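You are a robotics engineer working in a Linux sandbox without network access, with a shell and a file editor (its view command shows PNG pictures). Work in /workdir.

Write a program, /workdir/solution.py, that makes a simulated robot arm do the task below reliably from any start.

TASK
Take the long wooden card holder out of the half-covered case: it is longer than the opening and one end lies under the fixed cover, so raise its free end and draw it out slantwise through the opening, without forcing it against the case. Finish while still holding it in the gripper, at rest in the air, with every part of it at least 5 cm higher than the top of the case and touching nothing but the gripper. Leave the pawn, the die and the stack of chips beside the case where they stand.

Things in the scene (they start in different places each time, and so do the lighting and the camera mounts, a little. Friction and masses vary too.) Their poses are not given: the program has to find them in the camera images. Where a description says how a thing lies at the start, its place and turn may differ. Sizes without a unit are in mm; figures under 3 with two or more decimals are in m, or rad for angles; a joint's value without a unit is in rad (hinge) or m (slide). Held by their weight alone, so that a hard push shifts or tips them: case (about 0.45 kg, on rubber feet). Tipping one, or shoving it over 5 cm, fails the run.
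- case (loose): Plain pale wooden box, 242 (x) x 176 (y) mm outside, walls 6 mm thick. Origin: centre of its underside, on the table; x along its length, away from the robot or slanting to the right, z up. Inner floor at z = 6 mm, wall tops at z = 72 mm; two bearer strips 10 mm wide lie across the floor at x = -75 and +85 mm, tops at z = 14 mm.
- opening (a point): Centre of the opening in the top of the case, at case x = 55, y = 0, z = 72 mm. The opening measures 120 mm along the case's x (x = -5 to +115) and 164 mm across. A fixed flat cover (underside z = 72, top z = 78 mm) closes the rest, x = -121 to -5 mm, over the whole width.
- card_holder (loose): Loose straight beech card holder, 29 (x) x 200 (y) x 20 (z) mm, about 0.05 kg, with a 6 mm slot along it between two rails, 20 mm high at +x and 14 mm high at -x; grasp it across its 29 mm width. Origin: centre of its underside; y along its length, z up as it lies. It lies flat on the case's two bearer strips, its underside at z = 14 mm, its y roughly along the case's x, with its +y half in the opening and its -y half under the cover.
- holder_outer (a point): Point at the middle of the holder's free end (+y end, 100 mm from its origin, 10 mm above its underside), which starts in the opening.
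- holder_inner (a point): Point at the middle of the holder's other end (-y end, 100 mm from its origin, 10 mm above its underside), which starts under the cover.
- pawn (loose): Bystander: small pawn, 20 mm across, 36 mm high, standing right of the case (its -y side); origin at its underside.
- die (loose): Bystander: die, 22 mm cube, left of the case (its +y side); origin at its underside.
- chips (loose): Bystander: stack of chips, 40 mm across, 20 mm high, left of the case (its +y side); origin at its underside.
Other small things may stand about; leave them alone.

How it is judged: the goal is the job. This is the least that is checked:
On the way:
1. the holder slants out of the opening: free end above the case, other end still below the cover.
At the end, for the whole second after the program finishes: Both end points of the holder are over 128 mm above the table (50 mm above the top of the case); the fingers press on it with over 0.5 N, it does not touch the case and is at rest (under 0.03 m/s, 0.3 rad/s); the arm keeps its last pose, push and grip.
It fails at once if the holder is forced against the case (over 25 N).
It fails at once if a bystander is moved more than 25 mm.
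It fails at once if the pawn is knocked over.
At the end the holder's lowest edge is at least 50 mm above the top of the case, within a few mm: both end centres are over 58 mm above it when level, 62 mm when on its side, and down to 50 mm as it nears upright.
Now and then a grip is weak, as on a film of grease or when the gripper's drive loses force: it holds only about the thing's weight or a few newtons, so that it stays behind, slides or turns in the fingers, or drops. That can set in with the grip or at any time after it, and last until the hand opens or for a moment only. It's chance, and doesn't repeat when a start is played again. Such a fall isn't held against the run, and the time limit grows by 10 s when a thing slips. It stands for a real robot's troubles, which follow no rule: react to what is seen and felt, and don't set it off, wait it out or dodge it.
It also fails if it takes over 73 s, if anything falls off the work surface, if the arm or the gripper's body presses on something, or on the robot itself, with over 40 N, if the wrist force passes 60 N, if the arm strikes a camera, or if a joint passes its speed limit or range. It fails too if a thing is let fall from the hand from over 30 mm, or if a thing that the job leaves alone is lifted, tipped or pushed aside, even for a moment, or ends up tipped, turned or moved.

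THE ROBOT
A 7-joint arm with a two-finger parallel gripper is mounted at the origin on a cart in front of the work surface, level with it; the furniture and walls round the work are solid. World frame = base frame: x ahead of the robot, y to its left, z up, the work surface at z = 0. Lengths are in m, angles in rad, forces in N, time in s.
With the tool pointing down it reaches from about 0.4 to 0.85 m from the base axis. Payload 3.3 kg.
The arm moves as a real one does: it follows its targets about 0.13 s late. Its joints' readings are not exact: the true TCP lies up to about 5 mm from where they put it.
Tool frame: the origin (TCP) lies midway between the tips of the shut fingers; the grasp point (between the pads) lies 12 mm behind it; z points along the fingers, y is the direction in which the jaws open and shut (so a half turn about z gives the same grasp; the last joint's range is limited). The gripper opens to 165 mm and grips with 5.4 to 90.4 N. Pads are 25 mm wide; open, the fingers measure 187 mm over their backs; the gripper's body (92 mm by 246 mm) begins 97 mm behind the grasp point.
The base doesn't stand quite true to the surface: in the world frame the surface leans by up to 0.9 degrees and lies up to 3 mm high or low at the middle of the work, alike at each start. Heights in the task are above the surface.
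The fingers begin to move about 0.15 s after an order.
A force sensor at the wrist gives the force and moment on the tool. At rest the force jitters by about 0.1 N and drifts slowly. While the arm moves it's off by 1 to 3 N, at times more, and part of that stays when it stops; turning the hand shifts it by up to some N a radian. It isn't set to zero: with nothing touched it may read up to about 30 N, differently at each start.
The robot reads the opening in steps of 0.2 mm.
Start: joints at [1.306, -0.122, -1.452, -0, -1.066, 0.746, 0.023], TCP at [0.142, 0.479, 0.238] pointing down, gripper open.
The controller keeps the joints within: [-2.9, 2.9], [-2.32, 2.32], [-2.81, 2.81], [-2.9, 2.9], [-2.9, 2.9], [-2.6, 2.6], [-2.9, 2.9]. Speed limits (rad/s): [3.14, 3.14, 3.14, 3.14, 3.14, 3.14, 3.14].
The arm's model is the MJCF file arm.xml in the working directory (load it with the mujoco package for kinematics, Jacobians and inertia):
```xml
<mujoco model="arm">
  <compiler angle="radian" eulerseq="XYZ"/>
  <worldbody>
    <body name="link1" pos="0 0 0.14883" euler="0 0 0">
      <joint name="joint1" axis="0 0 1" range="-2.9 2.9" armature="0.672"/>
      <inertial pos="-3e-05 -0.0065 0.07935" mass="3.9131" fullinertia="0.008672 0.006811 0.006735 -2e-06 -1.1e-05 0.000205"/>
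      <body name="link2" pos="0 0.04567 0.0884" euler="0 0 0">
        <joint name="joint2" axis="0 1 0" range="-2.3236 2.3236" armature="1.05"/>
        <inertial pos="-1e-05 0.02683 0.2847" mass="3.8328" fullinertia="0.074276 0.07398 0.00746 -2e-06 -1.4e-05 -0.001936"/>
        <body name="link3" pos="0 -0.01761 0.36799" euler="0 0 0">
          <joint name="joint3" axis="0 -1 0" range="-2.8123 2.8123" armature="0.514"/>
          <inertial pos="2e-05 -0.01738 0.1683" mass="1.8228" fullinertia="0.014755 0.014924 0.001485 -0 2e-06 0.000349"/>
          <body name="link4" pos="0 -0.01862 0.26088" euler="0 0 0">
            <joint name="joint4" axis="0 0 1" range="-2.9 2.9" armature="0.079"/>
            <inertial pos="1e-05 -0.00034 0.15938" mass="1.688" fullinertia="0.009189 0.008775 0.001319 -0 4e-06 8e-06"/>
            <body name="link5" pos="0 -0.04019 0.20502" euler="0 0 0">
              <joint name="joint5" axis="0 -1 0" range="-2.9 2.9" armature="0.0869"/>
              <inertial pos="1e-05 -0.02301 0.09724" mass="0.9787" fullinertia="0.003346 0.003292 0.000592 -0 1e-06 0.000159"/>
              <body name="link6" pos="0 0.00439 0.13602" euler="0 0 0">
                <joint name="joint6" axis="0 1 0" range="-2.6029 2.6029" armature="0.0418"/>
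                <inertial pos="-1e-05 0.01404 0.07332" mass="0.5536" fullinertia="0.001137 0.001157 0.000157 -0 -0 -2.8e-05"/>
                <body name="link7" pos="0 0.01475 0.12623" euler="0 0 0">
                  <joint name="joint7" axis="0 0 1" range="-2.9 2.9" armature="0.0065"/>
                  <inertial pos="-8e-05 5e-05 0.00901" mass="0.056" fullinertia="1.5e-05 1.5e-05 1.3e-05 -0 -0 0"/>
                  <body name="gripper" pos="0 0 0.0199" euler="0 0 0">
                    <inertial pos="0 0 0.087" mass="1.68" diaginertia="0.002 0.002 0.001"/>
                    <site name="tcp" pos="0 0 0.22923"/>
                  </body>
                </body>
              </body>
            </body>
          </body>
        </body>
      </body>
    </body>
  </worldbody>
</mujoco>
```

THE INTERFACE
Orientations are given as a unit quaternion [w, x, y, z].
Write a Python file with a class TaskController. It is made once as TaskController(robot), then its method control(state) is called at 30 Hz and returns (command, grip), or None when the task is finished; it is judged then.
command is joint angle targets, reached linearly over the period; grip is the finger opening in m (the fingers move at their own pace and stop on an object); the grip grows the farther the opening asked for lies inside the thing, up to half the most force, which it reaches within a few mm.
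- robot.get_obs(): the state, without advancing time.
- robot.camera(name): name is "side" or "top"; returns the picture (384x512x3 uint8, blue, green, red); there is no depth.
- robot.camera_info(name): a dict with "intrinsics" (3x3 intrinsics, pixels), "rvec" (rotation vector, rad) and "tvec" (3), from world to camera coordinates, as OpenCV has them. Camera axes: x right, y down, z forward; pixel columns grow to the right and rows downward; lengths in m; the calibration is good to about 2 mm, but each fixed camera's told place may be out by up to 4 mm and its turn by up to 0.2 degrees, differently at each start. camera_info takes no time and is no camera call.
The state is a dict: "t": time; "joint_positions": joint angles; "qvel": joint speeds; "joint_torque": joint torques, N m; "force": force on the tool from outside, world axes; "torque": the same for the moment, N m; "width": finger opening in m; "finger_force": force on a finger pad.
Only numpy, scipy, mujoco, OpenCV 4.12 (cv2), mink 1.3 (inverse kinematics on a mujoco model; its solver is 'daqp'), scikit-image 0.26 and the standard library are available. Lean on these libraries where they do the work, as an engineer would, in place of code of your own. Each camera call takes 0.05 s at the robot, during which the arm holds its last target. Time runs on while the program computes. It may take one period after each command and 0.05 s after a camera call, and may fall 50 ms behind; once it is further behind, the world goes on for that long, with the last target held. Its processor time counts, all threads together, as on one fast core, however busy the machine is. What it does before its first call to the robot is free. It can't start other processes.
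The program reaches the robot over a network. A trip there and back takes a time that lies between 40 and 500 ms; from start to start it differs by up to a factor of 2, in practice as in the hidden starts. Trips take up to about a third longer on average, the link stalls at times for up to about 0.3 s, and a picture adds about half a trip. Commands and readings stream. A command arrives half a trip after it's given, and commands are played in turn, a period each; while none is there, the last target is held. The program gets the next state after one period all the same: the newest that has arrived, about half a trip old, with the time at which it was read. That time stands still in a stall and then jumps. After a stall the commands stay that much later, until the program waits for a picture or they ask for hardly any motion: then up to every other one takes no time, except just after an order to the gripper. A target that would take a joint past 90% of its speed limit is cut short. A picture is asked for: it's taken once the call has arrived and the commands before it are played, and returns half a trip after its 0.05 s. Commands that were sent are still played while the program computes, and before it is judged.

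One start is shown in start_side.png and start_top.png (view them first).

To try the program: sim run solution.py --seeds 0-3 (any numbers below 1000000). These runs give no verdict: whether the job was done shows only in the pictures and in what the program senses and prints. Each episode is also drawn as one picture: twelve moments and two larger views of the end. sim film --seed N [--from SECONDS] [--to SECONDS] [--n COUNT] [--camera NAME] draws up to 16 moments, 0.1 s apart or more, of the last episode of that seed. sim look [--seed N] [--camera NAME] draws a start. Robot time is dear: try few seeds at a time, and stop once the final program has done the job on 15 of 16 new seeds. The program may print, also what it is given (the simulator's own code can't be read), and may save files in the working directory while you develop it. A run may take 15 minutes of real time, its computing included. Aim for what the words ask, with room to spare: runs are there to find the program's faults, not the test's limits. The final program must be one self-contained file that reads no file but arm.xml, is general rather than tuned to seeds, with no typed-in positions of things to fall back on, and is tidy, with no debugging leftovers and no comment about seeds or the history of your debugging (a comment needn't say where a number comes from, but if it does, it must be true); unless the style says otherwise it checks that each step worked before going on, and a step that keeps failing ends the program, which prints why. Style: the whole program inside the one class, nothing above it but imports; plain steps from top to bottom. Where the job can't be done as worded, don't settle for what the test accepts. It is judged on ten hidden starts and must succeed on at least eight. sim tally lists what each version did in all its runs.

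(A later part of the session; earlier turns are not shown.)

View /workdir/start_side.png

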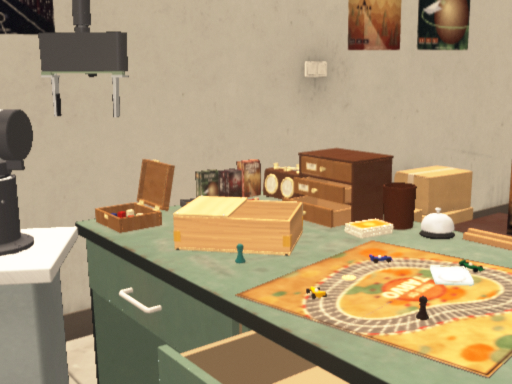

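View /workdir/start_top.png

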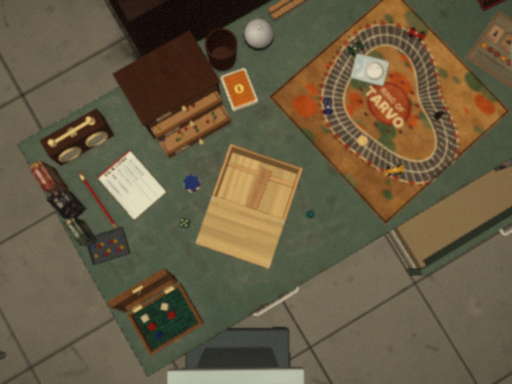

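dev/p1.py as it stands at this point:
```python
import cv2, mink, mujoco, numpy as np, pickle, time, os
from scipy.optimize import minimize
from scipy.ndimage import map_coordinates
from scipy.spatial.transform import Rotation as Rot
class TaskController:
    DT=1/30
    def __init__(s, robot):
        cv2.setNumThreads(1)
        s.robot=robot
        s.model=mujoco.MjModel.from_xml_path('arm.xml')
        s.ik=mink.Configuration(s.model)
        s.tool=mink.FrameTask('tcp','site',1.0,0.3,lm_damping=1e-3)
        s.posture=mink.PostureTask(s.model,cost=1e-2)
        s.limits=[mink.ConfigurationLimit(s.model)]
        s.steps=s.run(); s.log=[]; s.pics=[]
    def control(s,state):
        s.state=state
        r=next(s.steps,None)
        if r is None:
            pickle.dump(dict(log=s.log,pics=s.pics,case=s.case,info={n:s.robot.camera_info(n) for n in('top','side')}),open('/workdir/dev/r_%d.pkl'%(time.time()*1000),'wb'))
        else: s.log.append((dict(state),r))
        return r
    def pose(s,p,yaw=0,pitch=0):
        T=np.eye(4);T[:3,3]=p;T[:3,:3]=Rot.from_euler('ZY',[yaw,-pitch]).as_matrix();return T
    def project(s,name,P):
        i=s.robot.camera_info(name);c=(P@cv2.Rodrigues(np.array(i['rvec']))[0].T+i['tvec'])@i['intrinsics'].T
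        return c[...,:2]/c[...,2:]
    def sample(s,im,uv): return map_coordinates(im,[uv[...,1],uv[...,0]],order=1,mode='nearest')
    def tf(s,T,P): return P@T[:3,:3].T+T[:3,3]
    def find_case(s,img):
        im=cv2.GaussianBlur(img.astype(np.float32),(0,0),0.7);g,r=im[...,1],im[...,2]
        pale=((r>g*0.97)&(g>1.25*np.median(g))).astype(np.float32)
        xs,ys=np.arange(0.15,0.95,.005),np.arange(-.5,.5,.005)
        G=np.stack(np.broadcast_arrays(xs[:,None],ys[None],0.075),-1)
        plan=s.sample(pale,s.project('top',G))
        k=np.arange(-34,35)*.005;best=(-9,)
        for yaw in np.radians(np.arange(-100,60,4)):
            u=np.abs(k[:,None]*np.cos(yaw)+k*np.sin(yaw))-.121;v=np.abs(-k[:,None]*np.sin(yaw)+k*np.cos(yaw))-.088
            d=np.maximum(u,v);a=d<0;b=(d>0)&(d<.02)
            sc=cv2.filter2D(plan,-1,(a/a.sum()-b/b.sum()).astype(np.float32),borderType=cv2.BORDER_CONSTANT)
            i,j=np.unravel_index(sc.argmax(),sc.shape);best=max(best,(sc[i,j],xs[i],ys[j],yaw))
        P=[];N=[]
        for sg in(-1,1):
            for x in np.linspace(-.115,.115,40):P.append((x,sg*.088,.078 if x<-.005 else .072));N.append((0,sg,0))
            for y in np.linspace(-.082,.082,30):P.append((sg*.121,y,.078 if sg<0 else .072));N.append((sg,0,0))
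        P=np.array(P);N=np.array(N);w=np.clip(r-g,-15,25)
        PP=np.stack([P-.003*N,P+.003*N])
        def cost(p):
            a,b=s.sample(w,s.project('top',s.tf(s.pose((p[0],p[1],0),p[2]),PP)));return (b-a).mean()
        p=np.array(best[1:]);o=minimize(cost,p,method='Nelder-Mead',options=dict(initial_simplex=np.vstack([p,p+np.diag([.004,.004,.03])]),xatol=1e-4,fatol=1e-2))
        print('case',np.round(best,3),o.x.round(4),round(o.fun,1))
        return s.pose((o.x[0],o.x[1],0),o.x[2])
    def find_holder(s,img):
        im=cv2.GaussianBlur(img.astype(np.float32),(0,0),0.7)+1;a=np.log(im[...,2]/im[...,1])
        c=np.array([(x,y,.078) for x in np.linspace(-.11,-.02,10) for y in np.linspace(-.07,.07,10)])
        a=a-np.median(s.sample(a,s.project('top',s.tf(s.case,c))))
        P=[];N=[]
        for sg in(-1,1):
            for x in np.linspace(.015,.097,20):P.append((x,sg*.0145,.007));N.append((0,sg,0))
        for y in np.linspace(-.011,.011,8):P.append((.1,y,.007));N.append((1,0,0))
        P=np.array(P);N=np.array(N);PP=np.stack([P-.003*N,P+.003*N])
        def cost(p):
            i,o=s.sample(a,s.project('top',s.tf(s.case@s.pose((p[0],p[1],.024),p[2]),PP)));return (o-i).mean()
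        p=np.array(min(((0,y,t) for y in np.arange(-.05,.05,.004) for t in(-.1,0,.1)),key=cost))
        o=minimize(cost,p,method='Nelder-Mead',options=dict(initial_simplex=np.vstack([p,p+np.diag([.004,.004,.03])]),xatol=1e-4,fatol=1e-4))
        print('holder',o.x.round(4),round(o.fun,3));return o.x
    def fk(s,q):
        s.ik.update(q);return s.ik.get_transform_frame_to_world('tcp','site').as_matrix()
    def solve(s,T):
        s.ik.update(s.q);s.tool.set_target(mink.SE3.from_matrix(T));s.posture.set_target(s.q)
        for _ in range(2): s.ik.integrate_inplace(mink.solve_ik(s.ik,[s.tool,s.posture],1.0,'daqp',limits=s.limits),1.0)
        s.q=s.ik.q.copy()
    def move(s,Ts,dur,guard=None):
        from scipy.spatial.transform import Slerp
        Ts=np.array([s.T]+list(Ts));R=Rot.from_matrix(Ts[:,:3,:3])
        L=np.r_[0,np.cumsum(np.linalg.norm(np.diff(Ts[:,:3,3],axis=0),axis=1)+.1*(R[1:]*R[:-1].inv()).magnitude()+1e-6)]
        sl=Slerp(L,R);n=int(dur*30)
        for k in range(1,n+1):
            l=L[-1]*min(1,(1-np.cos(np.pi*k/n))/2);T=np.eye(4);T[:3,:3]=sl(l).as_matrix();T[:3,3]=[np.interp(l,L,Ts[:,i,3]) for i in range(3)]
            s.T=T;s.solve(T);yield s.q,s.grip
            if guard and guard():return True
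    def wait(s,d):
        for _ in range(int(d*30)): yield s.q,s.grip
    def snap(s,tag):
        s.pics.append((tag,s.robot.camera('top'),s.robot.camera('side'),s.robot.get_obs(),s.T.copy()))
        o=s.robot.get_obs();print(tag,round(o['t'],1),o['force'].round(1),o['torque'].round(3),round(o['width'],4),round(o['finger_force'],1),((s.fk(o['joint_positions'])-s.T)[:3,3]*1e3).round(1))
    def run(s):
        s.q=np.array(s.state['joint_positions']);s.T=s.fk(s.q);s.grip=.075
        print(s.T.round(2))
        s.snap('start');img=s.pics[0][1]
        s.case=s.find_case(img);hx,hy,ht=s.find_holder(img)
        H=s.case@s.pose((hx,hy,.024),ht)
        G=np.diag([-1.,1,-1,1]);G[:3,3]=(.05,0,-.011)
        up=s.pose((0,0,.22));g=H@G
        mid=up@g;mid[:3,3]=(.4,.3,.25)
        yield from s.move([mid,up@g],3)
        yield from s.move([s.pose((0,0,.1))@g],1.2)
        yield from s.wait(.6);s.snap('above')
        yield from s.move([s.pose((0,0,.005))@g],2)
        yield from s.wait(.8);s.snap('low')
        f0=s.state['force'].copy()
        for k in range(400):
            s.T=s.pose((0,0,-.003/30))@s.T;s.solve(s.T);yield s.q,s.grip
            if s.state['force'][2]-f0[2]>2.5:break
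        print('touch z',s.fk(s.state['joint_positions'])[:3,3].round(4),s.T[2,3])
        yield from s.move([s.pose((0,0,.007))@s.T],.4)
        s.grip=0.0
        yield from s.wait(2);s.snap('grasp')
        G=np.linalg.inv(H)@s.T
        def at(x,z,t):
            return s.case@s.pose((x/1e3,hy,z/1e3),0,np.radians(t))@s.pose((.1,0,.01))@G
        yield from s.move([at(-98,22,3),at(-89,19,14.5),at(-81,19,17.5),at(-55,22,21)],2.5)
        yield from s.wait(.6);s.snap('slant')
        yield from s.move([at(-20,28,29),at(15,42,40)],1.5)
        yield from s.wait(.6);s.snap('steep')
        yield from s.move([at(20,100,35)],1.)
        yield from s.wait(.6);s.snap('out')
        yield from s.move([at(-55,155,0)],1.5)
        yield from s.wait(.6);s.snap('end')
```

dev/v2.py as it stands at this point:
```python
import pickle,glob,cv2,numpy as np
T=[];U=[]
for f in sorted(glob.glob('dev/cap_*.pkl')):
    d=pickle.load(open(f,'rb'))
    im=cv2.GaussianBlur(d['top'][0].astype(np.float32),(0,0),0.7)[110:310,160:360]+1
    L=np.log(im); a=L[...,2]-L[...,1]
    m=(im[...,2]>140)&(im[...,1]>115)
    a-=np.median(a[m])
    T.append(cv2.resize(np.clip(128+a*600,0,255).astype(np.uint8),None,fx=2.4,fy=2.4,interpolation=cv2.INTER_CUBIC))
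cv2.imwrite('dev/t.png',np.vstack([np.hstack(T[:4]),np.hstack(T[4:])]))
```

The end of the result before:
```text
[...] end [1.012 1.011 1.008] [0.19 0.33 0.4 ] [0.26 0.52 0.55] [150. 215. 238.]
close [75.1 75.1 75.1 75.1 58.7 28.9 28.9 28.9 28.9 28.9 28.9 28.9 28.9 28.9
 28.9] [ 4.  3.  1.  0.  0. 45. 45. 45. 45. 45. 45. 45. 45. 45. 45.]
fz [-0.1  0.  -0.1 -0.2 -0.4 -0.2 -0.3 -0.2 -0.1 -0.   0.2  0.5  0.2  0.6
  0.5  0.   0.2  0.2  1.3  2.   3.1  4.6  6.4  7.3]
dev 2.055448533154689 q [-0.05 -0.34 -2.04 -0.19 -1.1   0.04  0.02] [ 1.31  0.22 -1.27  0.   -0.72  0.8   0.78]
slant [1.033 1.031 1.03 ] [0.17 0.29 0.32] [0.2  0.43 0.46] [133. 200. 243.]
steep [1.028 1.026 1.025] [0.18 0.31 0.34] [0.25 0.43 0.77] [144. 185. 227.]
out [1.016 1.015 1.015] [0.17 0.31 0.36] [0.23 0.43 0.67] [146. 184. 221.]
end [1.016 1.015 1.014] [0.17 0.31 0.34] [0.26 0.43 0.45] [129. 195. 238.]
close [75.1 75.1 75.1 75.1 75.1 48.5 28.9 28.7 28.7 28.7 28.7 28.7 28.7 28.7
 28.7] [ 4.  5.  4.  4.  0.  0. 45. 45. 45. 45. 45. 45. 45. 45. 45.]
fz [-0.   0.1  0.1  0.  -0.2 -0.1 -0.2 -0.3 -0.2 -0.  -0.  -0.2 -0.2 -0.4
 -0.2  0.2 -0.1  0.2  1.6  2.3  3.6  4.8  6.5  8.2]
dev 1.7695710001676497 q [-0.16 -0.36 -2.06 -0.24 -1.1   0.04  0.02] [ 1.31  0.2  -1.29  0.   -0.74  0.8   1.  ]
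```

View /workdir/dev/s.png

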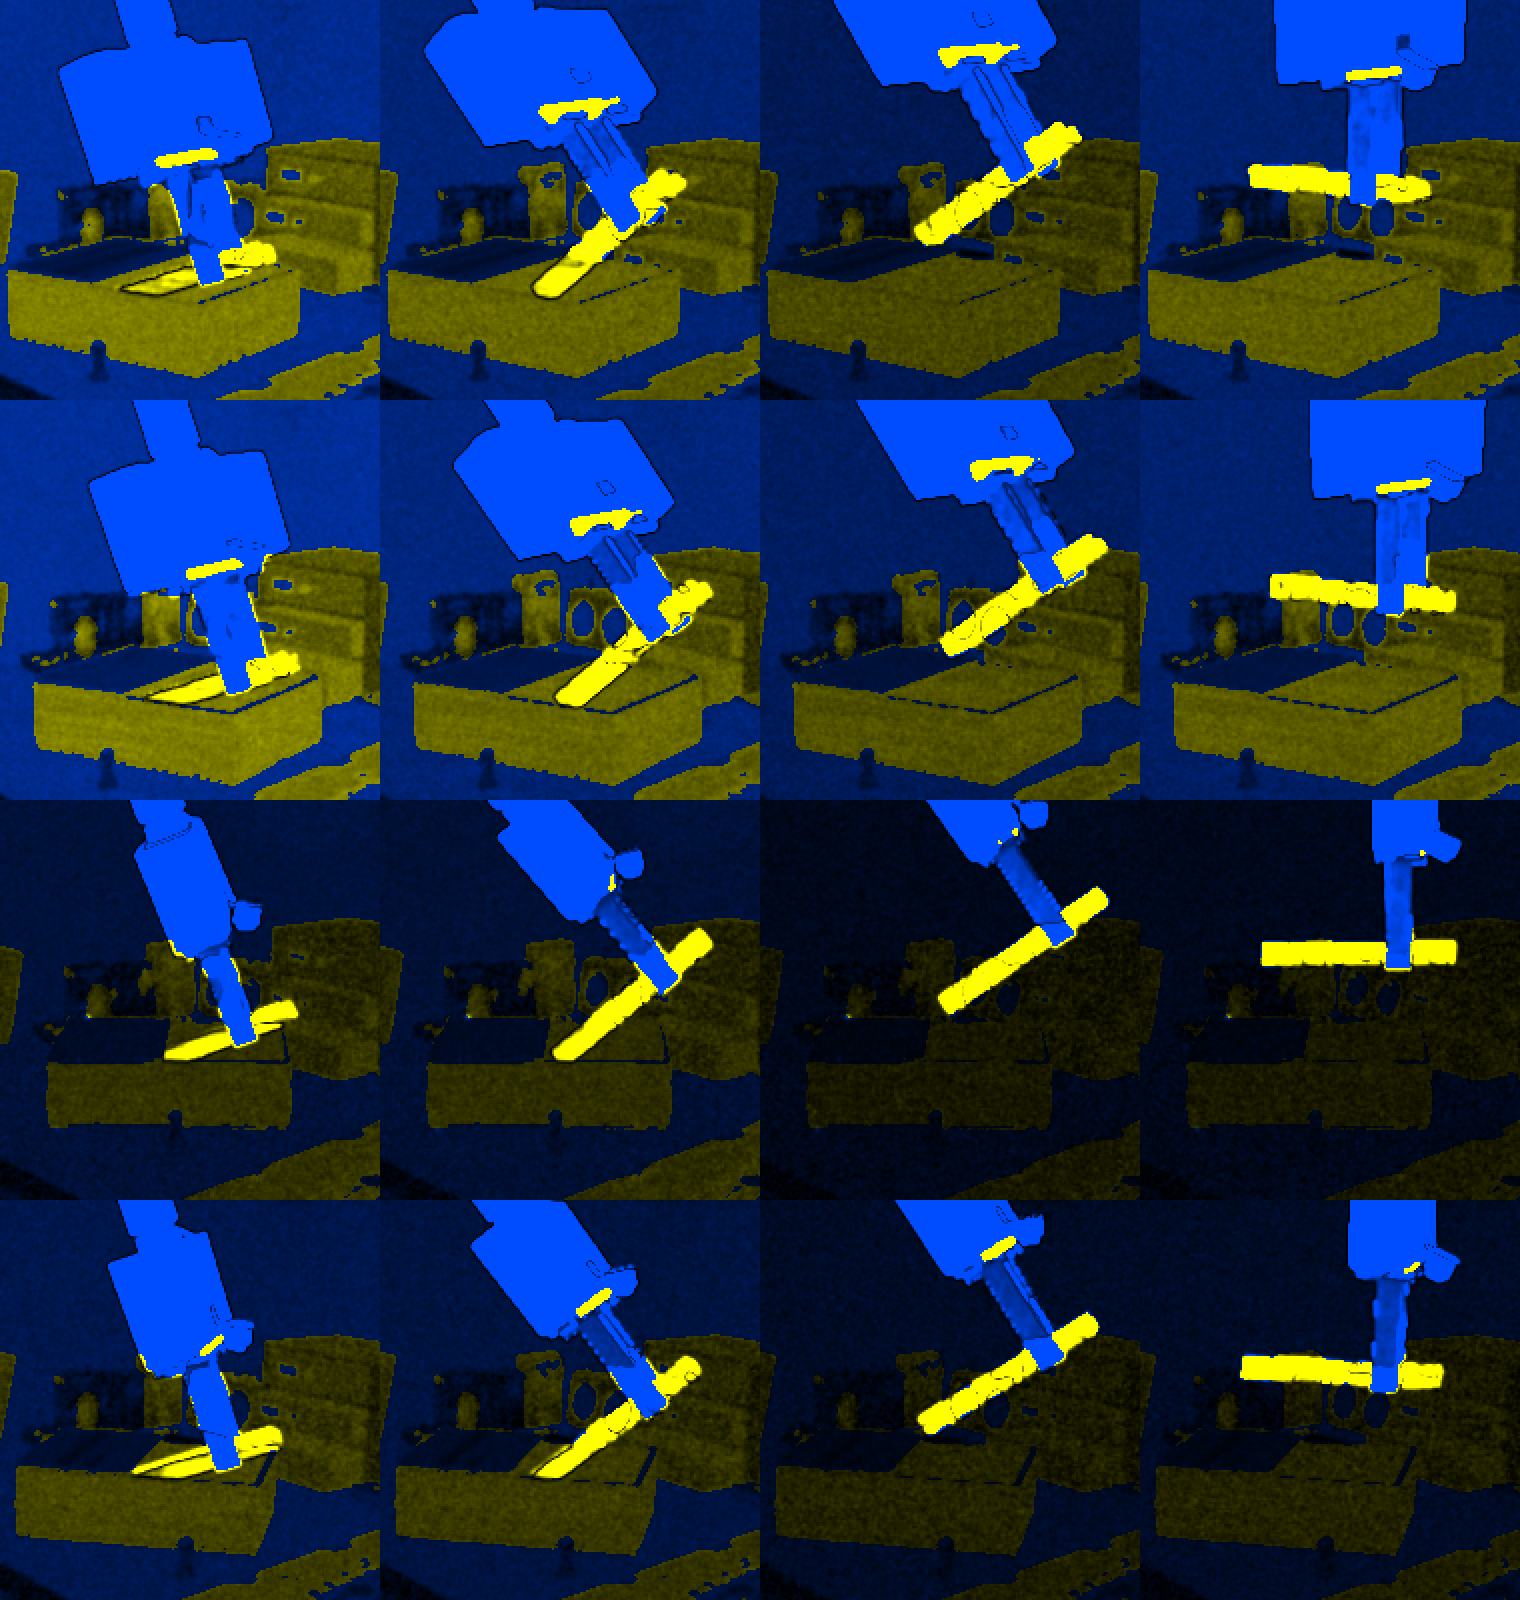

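```bash
cd /workdir; cat > solution.py <<'E'
import cv2
import mink
import mujoco
import numpy as np
from scipy.ndimage import map_coordinates
from scipy.optimize import differential_evolution, minimize
from scipy.spatial.transform import Rotation, Slerp


class TaskController:
    """Draws the card holder slantwise out of the half-covered case and holds it up.

    Poses are 4x4 matrices in the case's frame unless a name says otherwise. The holder's own
    frame sits at its centre, with x along its length and z up. Each step is a generator that
    yields one command per period and returns None if it worked, or else what went wrong.
    """

    RATE = 30
    ATTEMPTS = 4

    # The case and the holder, in m.
    HALF_LENGTH, HALF_WIDTH, WALL = 0.121, 0.088, 0.006
    FLOOR, BEARER_TOP, RIM, COVER_TOP = 0.006, 0.014, 0.072, 0.078
    COVER_EDGE, BEARERS = -0.005, (-0.075, 0.085)
    HOLDER_HALF = np.array([0.100, 0.0145, 0.010])
    GOAL_HEIGHT = COVER_TOP + 0.050

    # Stations of the holder: x and z of its inner end's lower edge in m, and its slant in degrees.
    # They keep it low over the case, so that it lands on or in the case if it slips.
    DRAW = [(-0.098, 0.022, 3), (-0.089, 0.019, 14.5), (-0.081, 0.019, 17.5),
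            (-0.055, 0.022, 21), (-0.015, 0.031, 27), (0.020, 0.050, 32)]
    OVER_COVER = [(0.018, 0.090, 22), (-0.060, 0.094, 0)]
    HELD_UP = (-0.060, 0.155, 0)
    REST_FLAT, REST_LEANING, REST_ON_TOP = (-0.100, 0.017, 0), (-0.048, 0.010, 23.5), (-0.060, 0.083, -2)

    FORCE_LIMIT = 10.0  # change of the wrist force that stops a move, N
    FIRM_GRIP = 25.0  # least finger force of a sound grip, N

    def __init__(self, robot):
        cv2.setNumThreads(1)
        self.robot = robot
        model = mujoco.MjModel.from_xml_path("arm.xml")
        self.arm = mink.Configuration(model)
        self.tool_task = mink.FrameTask("tcp", "site", 1.0, 0.3, lm_damping=1e-3)
        self.posture_task = mink.PostureTask(model, cost=1e-2)
        self.joint_limits = [mink.ConfigurationLimit(model)]
        self.patches, self.patch_normals = self.holder_surface()
        self.lenses = {}
        for name in ("top", "side"):
            info = robot.camera_info(name)
            rotation = cv2.Rodrigues(np.array(info["rvec"], float))[0]
            self.lenses[name] = np.array(info["intrinsics"]) @ np.c_[rotation, info["tvec"]]
        self.background = None  # the first pictures
        self.case = None  # pose of the case in the world
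        self.height_error = None  # how much higher the arm finds the case than the cameras do
        self.hand = None  # pose the tool was last sent to
        self.in_hand = None  # pose of the holder in the tool's frame
        self.held_width = None
        self.steps = self.job()

    def control(self, state):
        self.state = state
        return next(self.steps, None)

    # ------------------------------------------------------------------ the job

    def job(self):
        self.q = home = np.array(self.state["joint_positions"])
        self.grip = self.state["width"]
        for attempt in range(1, self.ATTEMPTS + 1):
            pictures = {name: self.picture(name) for name in ("top", "side")}
            problem = self.find_case(pictures)
            if not problem:
                problem = self.find_holder(pictures)
            if not problem:
                problem = self.choose_grasp()
            if not problem:
                problem = yield from self.reach_over()
            if not problem:
                problem = yield from self.grasp()
                if not problem:
                    problem = yield from self.draw_out()
                if not problem:
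                    problem = yield from self.hold_up()
                if not problem:
                    print(f"Done at {self.state['t']:.1f} s: the holder is held clear above the case.")
                    return
                yield from self.let_go(home)
            print(f"Attempt {attempt} failed: {problem}.")
        print(f"Giving up after {self.ATTEMPTS} attempts.")

    def find_case(self, pictures):
        """Finds the case from above, then lines the side camera up with it."""
        green, red = pictures["top"][..., 1], pictures["top"][..., 2]

        # Coarsely: a pale rectangle of the right size, in a plan view at the height of the rim.
        pale = ((red > 0.97 * green) & (green > 1.25 * np.median(green))).astype(np.float32)
        cell = 0.005
        xs, ys = np.arange(0.2, 0.95, cell), np.arange(-0.5, 0.5, cell)
        plan = self.sample(pale, self.project("top", self.grid(xs, ys, self.RIM))).reshape(len(xs), -1)
        span = np.arange(-34, 35) * cell
        matches = []
        for yaw in np.radians(np.arange(-100, 60, 4)):
            x, y, _ = self.apply(self.pose(yaw=-yaw), self.grid(span, span, 0)).T
            beyond = np.maximum(abs(x) - self.HALF_LENGTH, abs(y) - self.HALF_WIDTH).reshape(len(span), -1)
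            inside, around = beyond < 0, (beyond > 0) & (beyond < 0.02)
            kernel = inside / inside.sum() - around / around.sum()
            match = cv2.filter2D(plan, -1, kernel, borderType=cv2.BORDER_CONSTANT)
            i, j = np.unravel_index(match.argmax(), match.shape)
            matches.append((match[i, j], xs[i], ys[j], yaw))
        quality, *guess = max(matches)
        if quality < 0.5:
            return "the case is not to be seen"

        # Finely: its outline, wood against the table.
        wood = np.clip(red - green, -15, 25)
        outlines = np.stack([self.outline(self.HALF_LENGTH, grow) for grow in (-0.003, 0.003)])

        def mismatch(p):
            inner, outer = self.sample(wood, self.project("top", self.apply(self.pose(*p[:2], yaw=p[2]), outlines)))
            return (outer - inner).mean()

        simplex = guess + np.vstack([np.zeros(3), np.diag([0.004, 0.004, 0.03])])
        x, y, yaw = minimize(mismatch, guess, method="Nelder-Mead", options={"initial_simplex": simplex}).x
        self.case = self.pose(x, y, yaw=yaw)

        # The bright cover shows by how many pixels the two cameras' calibrations disagree.
        if self.background is None:
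            self.background = pictures
            outlines = np.stack([self.outline(self.COVER_EDGE, grow) for grow in (-0.005, 0.005)])
            pixels = self.project("side", self.apply(self.case, outlines))
            shifts = self.grid(np.arange(-8, 8.1, 0.5), np.arange(-8, 8.1, 0.5))
            seen = self.sample(pictures["side"][..., 1], pixels + shifts[:, None, None])
            shift = shifts[(seen[:, 0] - seen[:, 1]).mean(axis=1).argmax()]
            self.lenses["side"][:2] += np.outer(shift, self.lenses["side"][2])
        return None

    def find_holder(self, pictures):
        """Finds where the holder rests: as it starts, or wherever a slip has left it."""
        evidence = {"top": self.top_evidence(pictures["top"]), "side": self.side_evidence(pictures["side"])}

        # The largest patch of its colour that is wider than a wall gives its line in plan.
        disc = cv2.getStructuringElement(cv2.MORPH_ELLIPSE, (7, 7))
        mask = cv2.morphologyEx((evidence["top"] > 0).astype(np.uint8), cv2.MORPH_OPEN, disc)
        count, labels, stats, _ = cv2.connectedComponentsWithStats(mask)
        if count < 2:
            return "the holder is not to be seen"
        rows, columns = np.nonzero(labels == 1 + stats[1:, cv2.CC_STAT_AREA].argmax())
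        plane = self.lenses["top"] @ self.case @ self.pose(z=0.05)
        spots = cv2.perspectiveTransform(np.c_[columns, rows][None].astype(float), np.linalg.inv(plane[:, [0, 1, 3]]))
        dx, dy, x0, y0 = cv2.fitLine(spots[0], cv2.DIST_L2, 0, 0.001, 0.001).ravel()
        line = self.pose(x0, y0, yaw=np.arctan2(dy * np.sign(dx), abs(dx)))

        # Of the poses near that line that touch a support, take the best seen, preferring low ones.
        def resting(p):
            along, across, yaw, slant, under_cover = p
            return self.settle(line @ self.pose(along, across, yaw=yaw, slant=slant), under_cover > 0.5)

        def cost(p):
            poses = resting(p)
            return 2000 * poses[:, 2, 3] - sum(self.overlap(poses, name, evidence[name]) for name in evidence)

        bounds = [(-0.09, 0.09), (-0.012, 0.012), (-0.15, 0.15), (-1.1, 1.1), (0, 1)]
        starts = self.grid(np.linspace(-0.08, 0.08, 21), 0, 0, np.linspace(-1.0, 1.0, 29), (0.25, 0.75))
        holder = resting(self.search(cost, bounds, starts))
        if self.overlap(holder, "top", evidence["top"])[0] < 150:
            return "nothing of the holder's shape is to be seen"
        self.holder = holder[0]
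        return None

    def choose_grasp(self):
        """Takes the grasp nearest the holder's middle that keeps the hand clear of the case."""
        slant = self.station_of(self.holder)[2]
        upright = np.radians(np.clip(slant, -25, 25) - slant)
        pointing_down = np.diag([-1.0, 1.0, -1.0, 1.0])
        for opening, margin in ((0.070, 0.010), (0.056, 0.007), (0.044, 0.003)):
            reach = np.linspace(-1, 1, 15)
            fingers = self.grid(reach * (0.0125 + margin), reach * (opening / 2 + 0.011 + margin),
                                np.linspace(-0.109, 0, 12))
            body = self.grid(reach * (0.046 + margin), reach * (0.123 + margin), -0.109 + margin)
            for along in sorted(np.arange(-0.075, 0.076, 0.005), key=abs):
                for depth in (0.010, 0.005):
                    grasp = self.holder @ self.pose(along, slant=upright) @ self.pose(z=-depth) @ pointing_down
                    points = self.apply(grasp, np.vstack([fingers, body]))
                    clear = np.all(points[:, 2] > self.height_at(points) + 0.003)
                    room_to_tilt = grasp[0, 3] > self.COVER_EDGE + 0.052 or not self.trapped(self.holder)
                    if clear and room_to_tilt:
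                        self.grasp_pose, self.opening = grasp, opening
                        return None
        return "there is no room for the fingers round the holder"

    def reach_over(self):
        """Swings the open hand to a pose high above the grasp."""
        above = self.raised_to(self.grasp_pose, 0.22)
        goal = self.to_world(above)
        q = self.q.copy()
        q[0] = np.arctan2(goal[1, 3], goal[0, 3])
        for _ in range(20):
            q = self.solve(goal, q)
        if np.abs(self.tool_in_world(q) - goal).max() > 0.003:
            return "the holder is out of reach"
        self.grip = self.opening
        yield from self.swing(q)
        self.hand = above
        return None

    def grasp(self):
        """Lowers the fingers round the holder and shuts them."""
        self.held_width = None
        problem = yield from self.move([self.raised_to(self.grasp_pose, self.grasp_pose[2, 3] + 0.035)], 0.14)
        if not problem and self.height_error is None:
            problem = yield from self.touch_floor()
        if not problem:
            problem = yield from self.move([self.grasp_pose], 0.03)
        if problem:
            return problem
        yield from self.hold(0.2)
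        self.grip = 0.0
        yield from self.hold(0.5)
        yield from self.hold(1.5, until=lambda: self.state["finger_force"] > self.FIRM_GRIP)
        yield from self.hold(0.2)
        if not 0.018 < self.state["width"] < 0.032:
            return f"the fingers shut to {self.state['width'] * 1000:.0f} mm, which is not the holder's width"
        if self.state["finger_force"] < self.FIRM_GRIP:
            return "the grip is weak"
        self.held_width = self.state["width"]
        self.in_hand = np.linalg.inv(self.hand) @ self.holder
        return None

    def touch_floor(self):
        """Feels for the case's floor beside the holder, to learn its height as the arm reckons it."""
        problem = yield from self.move([self.raised_to(self.hand, self.FLOOR + 0.014)], 0.03)
        if problem:
            return problem
        yield from self.hold(0.7)
        unloaded = self.state["force"][2]
        while self.state["force"][2] - unloaded < 2.5:
            if self.hand[2, 3] < self.FLOOR - 0.014:
                return "the fingers did not find the case's floor"
            yield self.send(self.pose(z=-0.004 / self.RATE) @ self.hand)
        self.height_error = self.sensed_hand()[2, 3] - self.FLOOR
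        self.hand = self.pose(z=-self.height_error) @ self.hand
        return (yield from self.move([self.grasp_pose], 0.03, guarded=False))

    def draw_out(self):
        """Raises the free end, draws the holder out from under the cover and levels it above the case."""
        _, _, slant = self.station_of(self.holder)
        if self.trapped(self.holder):
            stations = [s for s in self.DRAW[:-1] if s[2] > slant + 2] + self.DRAW[-1:]
            path = [self.pose(z=0.007) @ self.holder] + [self.at_station(s) for s in stations]
            problem = yield from self.carry(path, 0.07)
            if problem:
                return problem
            path = [self.at_station(s) for s in self.OVER_COVER]
        else:
            rise = max(self.OVER_COVER[-1][1] - self.lowest_edge(self.holder), 0.015)
            path = [self.pose(z=rise) @ self.holder, self.at_station(self.OVER_COVER[-1])]
        return (yield from self.carry(path, 0.11))

    def hold_up(self):
        """Lifts the holder to its final height and makes sure that it stays there."""
        problem = yield from self.carry([self.at_station(self.HELD_UP)], 0.07)
        if not problem and self.lowest_edge(self.holder) < self.GOAL_HEIGHT + 0.008:
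            return "the holder hangs too low"
        return problem

    def let_go(self, home):
        """Sets the holder down if it is still in the fingers, and clears the cameras' view."""
        if self.held_width and self.state["width"] > 0.005:
            x, z, slant = self.station_of(self.holder)
            if z > self.RIM - 0.005 or slant < -10:
                stations = [self.REST_ON_TOP]
            elif x > self.DRAW[2][0]:
                stations = [self.REST_LEANING]
            else:
                stations = [s for s in self.DRAW[::-1] if s[2] < slant] + [self.REST_FLAT]
            self.held_width = None
            yield from self.move([self.at_station(s) @ np.linalg.inv(self.in_hand) for s in stations], 0.08)
            yield from self.hold(0.2)
        self.held_width = None
        self.grip = self.opening
        yield from self.hold(0.5)
        yield from self.hold(1.5, until=lambda: self.state["width"] > self.opening - 0.004)
        yield from self.move([self.raised_to(self.hand, 0.24)], 0.16, guarded=False)
        yield from self.swing(home)
        yield from self.hold(0.2)

    def carry(self, path, speed):
        """Moves the holder along a path, then checks by sight and feel that it has not slipped."""
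        problem = yield from self.move([holder @ np.linalg.inv(self.in_hand) for holder in path], speed)
        yield from self.hold(0.3)
        evidence = self.side_evidence(self.picture("side"))
        pivot = self.hand @ self.pose(z=-0.012)
        pivot[:3, :3] = (self.hand @ self.in_hand)[:3, :3]
        from_pivot = np.linalg.inv(pivot) @ self.hand @ self.in_hand

        def slipped(p):
            slide, sink, turn = p
            return pivot @ self.pose(slant=turn) @ self.pose(slide, z=sink) @ from_pivot

        def cost(p):
            return [400, 400, 40] @ np.abs(p) - self.overlap(slipped(p), "side", evidence)

        bounds = [(-0.07, 0.07), (-0.02, 0.015), (-1.5, 1.5)]
        starts = self.grid(np.linspace(-0.06, 0.06, 11), (-0.008, 0, 0.008), np.linspace(-1.4, 1.4, 29))
        slip = self.search(cost, bounds, starts)
        seen = self.overlap(slipped(slip), "side", evidence)[0]
        self.holder = slipped(slip)[0]
        yield from self.hold(0.1)

        slide, _, turn = slip[:, 0]
        problem = problem or self.grip_problem()
        if not problem and self.state["finger_force"] < self.FIRM_GRIP:
            problem = "the grip has gone weak"
        if not problem and seen < 200:
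            problem = "the holder is not to be seen in the fingers"
        if not problem and (abs(slide) > 0.013 or abs(turn) > np.radians(6)):
            problem = f"the holder slid {slide * 1000:.0f} mm and turned {np.degrees(turn):.0f} degrees in the fingers"
        if problem:
            self.in_hand = np.linalg.inv(self.hand) @ self.holder
        return problem

    def grip_problem(self):
        if self.held_width and abs(self.state["width"] - self.held_width) > 0.003:
            return "the holder slipped from between the pads"
        return None

    # ------------------------------------------------------------------ moving the arm

    def move(self, path, speed, guarded=True):
        """Moves the tool through poses. On a push or a lost grip it returns to where that was felt."""
        path = np.array([self.hand] + path)
        turns = Rotation.from_matrix(path[:, :3, :3])
        legs = np.linalg.norm(np.diff(path[:, :3, 3], axis=0), axis=1)
        legs += 0.1 * (turns[1:] * turns[:-1].inv()).magnitude() + 1e-6
        marks = np.r_[0, np.cumsum(legs)] / legs.sum()
        turn_at = Slerp(marks, turns)
        unloaded = np.array(self.state["force"])
        for share in self.ease(legs.sum() / speed) * marks[-1]:
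            hand = self.pose(*[np.interp(share, marks, axis) for axis in path[:, :3, 3].T])
            hand[:3, :3] = turn_at(share).as_matrix()
            yield self.send(hand)
            pushed = np.linalg.norm(self.state["force"] - unloaded) > self.FORCE_LIMIT
            problem = "the hand met resistance" if pushed else self.grip_problem()
            if guarded and problem:
                if pushed:
                    yield from self.move([self.sensed_hand()], speed, guarded=False)
                return problem
        return None

    def swing(self, goal):
        start = self.q
        for share in self.ease(np.abs(goal - start).max() / 0.65):
            self.q = start + share * (goal - start)
            yield self.q, self.grip

    def hold(self, seconds, until=lambda: False):
        for _ in range(round(seconds * self.RATE)):
            if until():
                return
            yield self.q, self.grip

    def ease(self, seconds):
        """The share of a move done after each period, starting and stopping gently."""
        periods = round(max(seconds, 0.4) * self.RATE)
        return (1 - np.cos(np.linspace(0, np.pi, periods + 1)[1:])) / 2

    def send(self, hand):
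        self.hand = hand
        self.q = self.solve(self.to_world(hand), self.q)
        return self.q, self.grip

    def solve(self, tool_in_world, q):
        self.arm.update(q)
        self.tool_task.set_target(mink.SE3.from_matrix(tool_in_world))
        self.posture_task.set_target(q)
        for _ in range(2):
            step = mink.solve_ik(self.arm, [self.tool_task, self.posture_task], 1.0, "daqp", limits=self.joint_limits)
            self.arm.integrate_inplace(step * min(1.0, 0.2 / (np.abs(step).max() + 1e-9)), 1.0)
        return self.arm.q.copy()

    def tool_in_world(self, q):
        self.arm.update(q)
        return self.arm.get_transform_frame_to_world("tcp", "site").as_matrix()

    def to_world(self, hand):
        return self.pose(z=self.height_error or 0.0) @ self.case @ hand

    def sensed_hand(self):
        return np.linalg.inv(self.to_world(np.eye(4))) @ self.tool_in_world(self.state["joint_positions"])

    # ------------------------------------------------------------------ seeing

    def picture(self, name):
        return cv2.GaussianBlur(self.robot.camera(name).astype(np.float32), (0, 0), 0.7) + 1

    def change(self, name, picture):
        """From -1 where a picture is like the first one, exposure aside, to 1 where it differs."""
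        first = self.background[name]
        gain = np.median((picture / first)[::4, ::4], axis=(0, 1))
        return np.clip((np.linalg.norm(picture - np.minimum(first * gain, 256), axis=2) - 14) / 7, -1, 1)

    def top_evidence(self, picture):
        """Positive on the holder: redder than the cover, not in shade, and either on the case or new."""
        green, redness = picture[..., 1], np.log(picture[..., 2] / picture[..., 1])
        cover = self.project("top", self.apply(self.case, self.outline(self.COVER_EDGE, -0.015)))
        redder = np.clip((redness - np.median(self.sample(redness, cover)) - 0.06) / 0.04, -1, 1)
        lit = np.clip((green / np.median(self.sample(green, cover)) - 0.45) / 0.05, -1, 1)
        possible = self.change("top", picture)
        rim = self.project("top", self.apply(self.case, self.outline(self.HALF_LENGTH, -self.WALL)))
        cv2.fillConvexPoly(possible, cv2.convexHull(rim.round().astype(np.int32)), 1)
        return np.minimum(np.minimum(redder, lit), possible)

    def side_evidence(self, picture):
        """Positive where new wood shows, negative where nothing changed, zero where the hand hides it."""
        blue, green, red = cv2.split(picture)
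        change = self.change("side", picture)
        return np.where((red > 1.13 * green) & (green > 1.16 * blue), change, np.minimum(change, 0))

    def overlap(self, holders, name, evidence):
        """Sums the evidence over the pixels that the holder would fill, for each of its poses."""
        lens = self.lenses[name] @ self.case
        eye = -np.linalg.solve(lens[:, :3], lens[:, 3])
        points = self.apply(holders, self.patches)
        rays = eye - points
        normals = self.patch_normals @ holders[:, :3, :3].swapaxes(1, 2)
        pixel_area = (np.maximum(np.einsum("pki,pki->pk", normals, rays), 0) * abs(np.linalg.det(lens[:, :3]))
                      / (points @ lens[2, :3] + lens[2, 3]) ** 3)
        depth = self.RIM - points[..., 2]
        at_rim = points + rays * (depth / rays[..., 2])[..., None]
        through_opening = self.over_case(at_rim, -self.WALL) & (at_rim[..., 0] > self.COVER_EDGE)
        hidden = (depth > 0) & self.over_case(points) & ~through_opening
        seen = self.sample(evidence, self.project(name, self.apply(self.case, points)))
        return np.where(hidden, 0, seen * pixel_area).sum(axis=1)

    def holder_surface(self):
        """Small patches of the holder's faces: their centres, and normals as long as their areas."""
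        counts = np.array([30, 5, 4])
        size = 2 * self.HOLDER_HALF / counts
        centres, normals = [], []
        for axis in range(3):
            for side in (-1, 1):
                ticks = [(np.arange(n) - (n - 1) / 2) * step for n, step in zip(counts, size)]
                ticks[axis] = side * self.HOLDER_HALF[axis]
                centres.append(self.grid(*ticks))
                normals.append(np.tile(side * np.eye(3)[axis] * size.prod() / size[axis], (len(centres[-1]), 1)))
        return np.vstack(centres), np.vstack(normals)

    def project(self, name, world_points):
        image = world_points @ self.lenses[name][:, :3].T + self.lenses[name][:, 3]
        return image[..., :2] / image[..., 2:]

    @staticmethod
    def sample(image, pixels):
        return map_coordinates(image, [pixels[..., 1], pixels[..., 0]], order=1, mode="nearest")

    @staticmethod
    def search(cost, bounds, starts):
        """Minimises a cost of parameter columns, beginning round the best of the starts."""
        best = starts[np.argsort(cost(starts.T))[:8]]
        spread = np.random.default_rng(0).normal(size=(24, len(bounds))) * np.minimum(np.ptp(bounds, axis=1), 0.1)
        population = np.vstack([best, np.tile(best, (3, 1)) + 0.1 * spread])
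        result = differential_evolution(cost, bounds, init=population, maxiter=25, tol=0, polish=False,
                                        vectorized=True, updating="deferred", seed=0)
        return result.x[:, None]

    # ------------------------------------------------------------------ geometry

    def over_case(self, points, grow=0.0):
        return (abs(points[..., 0]) < self.HALF_LENGTH + grow) & (abs(points[..., 1]) < self.HALF_WIDTH + grow)

    def height_at(self, points, with_cover=True):
        """Height of the table or the case straight below each point."""
        x, on_case = points[..., 0], self.over_case(points)
        on_bearer = (abs(x - self.BEARERS[0]) < 0.005) | (abs(x - self.BEARERS[1]) < 0.005)
        return np.select([~on_case, with_cover & (x < self.COVER_EDGE), ~self.over_case(points, -self.WALL), on_bearer],
                         [0.0, self.COVER_TOP, self.RIM, self.BEARER_TOP], self.FLOOR)

    def settle(self, holders, under_cover):
        """Lowers each pose of the holder until it touches the table or the case."""
        length, width, height = self.HOLDER_HALF
        points = self.apply(holders, self.grid(np.linspace(-length, length, 51), (-width, width), -height))
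        support = self.height_at(points, with_cover=~under_cover[:, None])
        return self.pose(z=(support - points[..., 2]).max(axis=1)) @ holders

    def outline(self, far_x, grow):
        """Points round the top of the case from its covered end as far as far_x, grown by a margin."""
        near, far, side = -self.HALF_LENGTH - grow, far_x + grow, self.HALF_WIDTH + grow
        points = np.vstack([self.grid(np.linspace(near, far, 40), (-side, side), 0),
                            self.grid((near, far), np.linspace(-side, side, 30), 0)])
        points[:, 2] = np.where(points[:, 0] <= self.COVER_EDGE + grow, self.COVER_TOP, self.RIM)
        return points

    def at_station(self, station):
        x, z, slant = station
        y = np.clip(self.grasp_pose[1, 3], -0.025, 0.025)
        return self.pose(x, y, z, slant=np.radians(slant)) @ self.pose(self.HOLDER_HALF[0], z=self.HOLDER_HALF[2])

    def station_of(self, holder):
        x, _, z = self.apply(holder, self.HOLDER_HALF[None] * [-1, 0, -1])[0]
        return x, z, np.degrees(np.arcsin(holder[2, 0]))

    def trapped(self, holder):
        """Whether the holder's inner end would meet the cover if it were lifted straight up."""
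        end = self.apply(holder, self.HOLDER_HALF[None] * [-1, 0, -1])[0]
        return self.over_case(end) and end[0] < self.DRAW[-1][0] and end[2] < self.RIM - 0.010

    def lowest_edge(self, holder):
        return holder[2, 3] - np.abs(holder[2, :3]) @ self.HOLDER_HALF

    def raised_to(self, pose, z):
        return self.pose(z=z - pose[2, 3]) @ pose

    @staticmethod
    def pose(x=0.0, y=0.0, z=0.0, yaw=0.0, slant=0.0):
        """A pose, or a stack of them if given arrays. A positive slant raises its +x end."""
        x, y, z, yaw, slant = np.broadcast_arrays(x, y, z, yaw, slant)
        matrix = np.tile(np.eye(4), x.shape + (1, 1))
        matrix[..., :3, :3] = Rotation.from_euler("ZY", np.stack([yaw, -slant], axis=-1)).as_matrix()
        matrix[..., :3, 3] = np.stack([x, y, z], axis=-1)
        return matrix

    @staticmethod
    def apply(pose, points):
        return points @ pose[..., :3, :3].swapaxes(-1, -2) + pose[..., None, :3, 3]

    @staticmethod
    def grid(*axes):
        return np.stack(np.meshgrid(*axes, indexing="ij"), axis=-1).reshape(-1, len(axes)).astype(float)
E
cat > dev/off.py <<'E'
import sys,pickle,glob,time,cv2,numpy as np
sys.path.insert(0,'.')
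from solution import TaskController as TC
class R:
    def __init__(s,info):s.info=info
    def camera_info(s,n):return s.info[n]
    def camera(s,n):return s.img[n]
def draw(c,img,name,H,box,k=3):
    x0,y0,x1,y1=box
    im=cv2.resize(img[y0:y1,x0:x1],None,fx=k,fy=k,interpolation=cv2.INTER_CUBIC)
    f=lambda P:((c.project(name,c.apply(c.case,P))-[x0,y0]+.5)*k-.5).round().astype(int)
    for p in f(c.outline(.121,0)):cv2.circle(im,tuple(map(int,p)),1,(255,0,0),-1)
    if H is not None:
        P=f(c.apply(H,c.grid((-1,1),(-1,1),(-1,1))*c.HOLDER_HALF))
        for i in range(8):
            for b in(1,2,4):
                if not i&b:cv2.line(im,tuple(map(int,P[i])),tuple(map(int,P[i|b])),(0,255,0),1)
    return im
if __name__=='__main__':
  O=[]
  for f in sorted(glob.glob('dev/cap_*.pkl')):
    d=pickle.load(open(f,'rb'))
    r=R({n:d[n+'_info'] for n in('top','side')});c=TC(r)
    for k in (1,0):
        r.img={n:d[n][k] for n in('top','side')};c=TC(r);L=c.lenses['side'].copy()
        P={n:c.picture(n) for n in('top','side')}
        t=time.process_time();a=c.find_case(P);t1=time.process_time();b=c.find_holder(P);t2=time.process_time();g=c.choose_grasp()
        print(a,b,g,'%.2f %.2f %.2f'%(t1-t,t2-t1,time.process_time()-t2),(c.holder[:3,3]*1e3).round(1),np.degrees(c.holder[1:3,0]).round(1),(c.grasp_pose[:3,3]*1e3).round(),c.opening,((c.lenses['side']-L)[:2,3]/L[2,3]).round(1),c.overlap(c.holder[None],'top',c.top_evidence(P['top'])).round())
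    O.append(np.vstack([draw(c,d['top'][0],'top',c.holder,(190,120,350,290)),draw(c,d['side'][0],'side',c.holder,(165,175,325,275))]))
  cv2.imwrite('dev/t.png',np.vstack([np.hstack(O[:4]),np.hstack(O[4:])]))
E
OMP_NUM_THREADS=1 python dev/off.py
```

View /workdir/dev/t.png

```text
None None None 0.09 0.34 0.01 [ 0.2  5.4 24. ] [-3.2  0. ] [50.  3. 14.] 0.07 [-1.5 -2. ] [497.]
None None None 0.09 0.27 0.01 [ 0.3  5.4 24. ] [-3.3  0. ] [50.  3. 14.] 0.07 [-1.5 -2. ] [498.]
None None None 0.08 0.28 0.01 [-3.9  7.8 24. ] [ 2.2 -0. ] [51. 10. 14.] 0.07 [3. 1.] [501.]
None None None 0.09 0.32 0.01 [-3.9  7.8 24. ] [2.3 0. ] [51. 10. 14.] 0.07 [3. 1.] [503.]
None None None 0.09 0.27 0.00 [ 4.8  9.9 24. ] [1. 0.] [50. 11. 14.] 0.07 [-1.5 -0.5] [529.]
None None None 0.08 0.27 0.00 [ 4.8 10.1 24. ] [0.7 0. ] [50. 11. 14.] 0.07 [-1.5 -0.5] [532.]
None None None 0.09 0.31 0.01 [-7.1 -0.7 24. ] [-3.7  0. ] [48. -4. 14.] 0.07 [0.5 1. ] [451.]
None None None 0.09 0.28 0.01 [-7.1 -0.4 24. ] [-3.9 -0. ] [48. -4. 14.] 0.07 [0.5 1. ] [452.]
None None None 0.09 0.29 0.01 [-1.  10.6 24. ] [-1.3 -0. ] [49.  9. 14.] 0.07 [1.5 0.5] [505.]
None None None 0.08 0.34 0.01 [-1.  10.6 24. ] [-1.4  0. ] [49.  9. 14.] 0.07 [1.5 0.5] [504.]
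None None None 0.08 0.27 0.01 [-7.   9.5 24. ] [2.6 0. ] [48. 12. 14.] 0.07 [ 0.  -1.5] [368.]
None None None 0.08 0.26 0.01 [-7.   9.8 24. ] [2.2 0. ] [48. 12. 14.] 0.07 [ 0.  -1.5] [368.]
None None None 0.08 0.27 0.00 [ 5.6  3.  24. ] [-1.3  0. ] [51.  2. 14.] 0.07 [ 1.5 -2. ] [340.]
None None None 0.08 0.28 0.00 [ 5.1  2.9 24. ] [-1.3  0. ] [50.  2. 14.] 0.07 [ 1.5 -2. ] [331.]
None None None 0.08 0.31 0.01 [-4.8  9.9 24. ] [-0.1 -0. ] [50. 10. 14.] 0.07 [-0.5 -1. ] [203.]
None None None 0.09 0.34 0.01 [-5.4 11.  24. ] [-1.1 -0. ] [50. 10. 14.] 0.07 [-0.5 -1. ] [207.]
```

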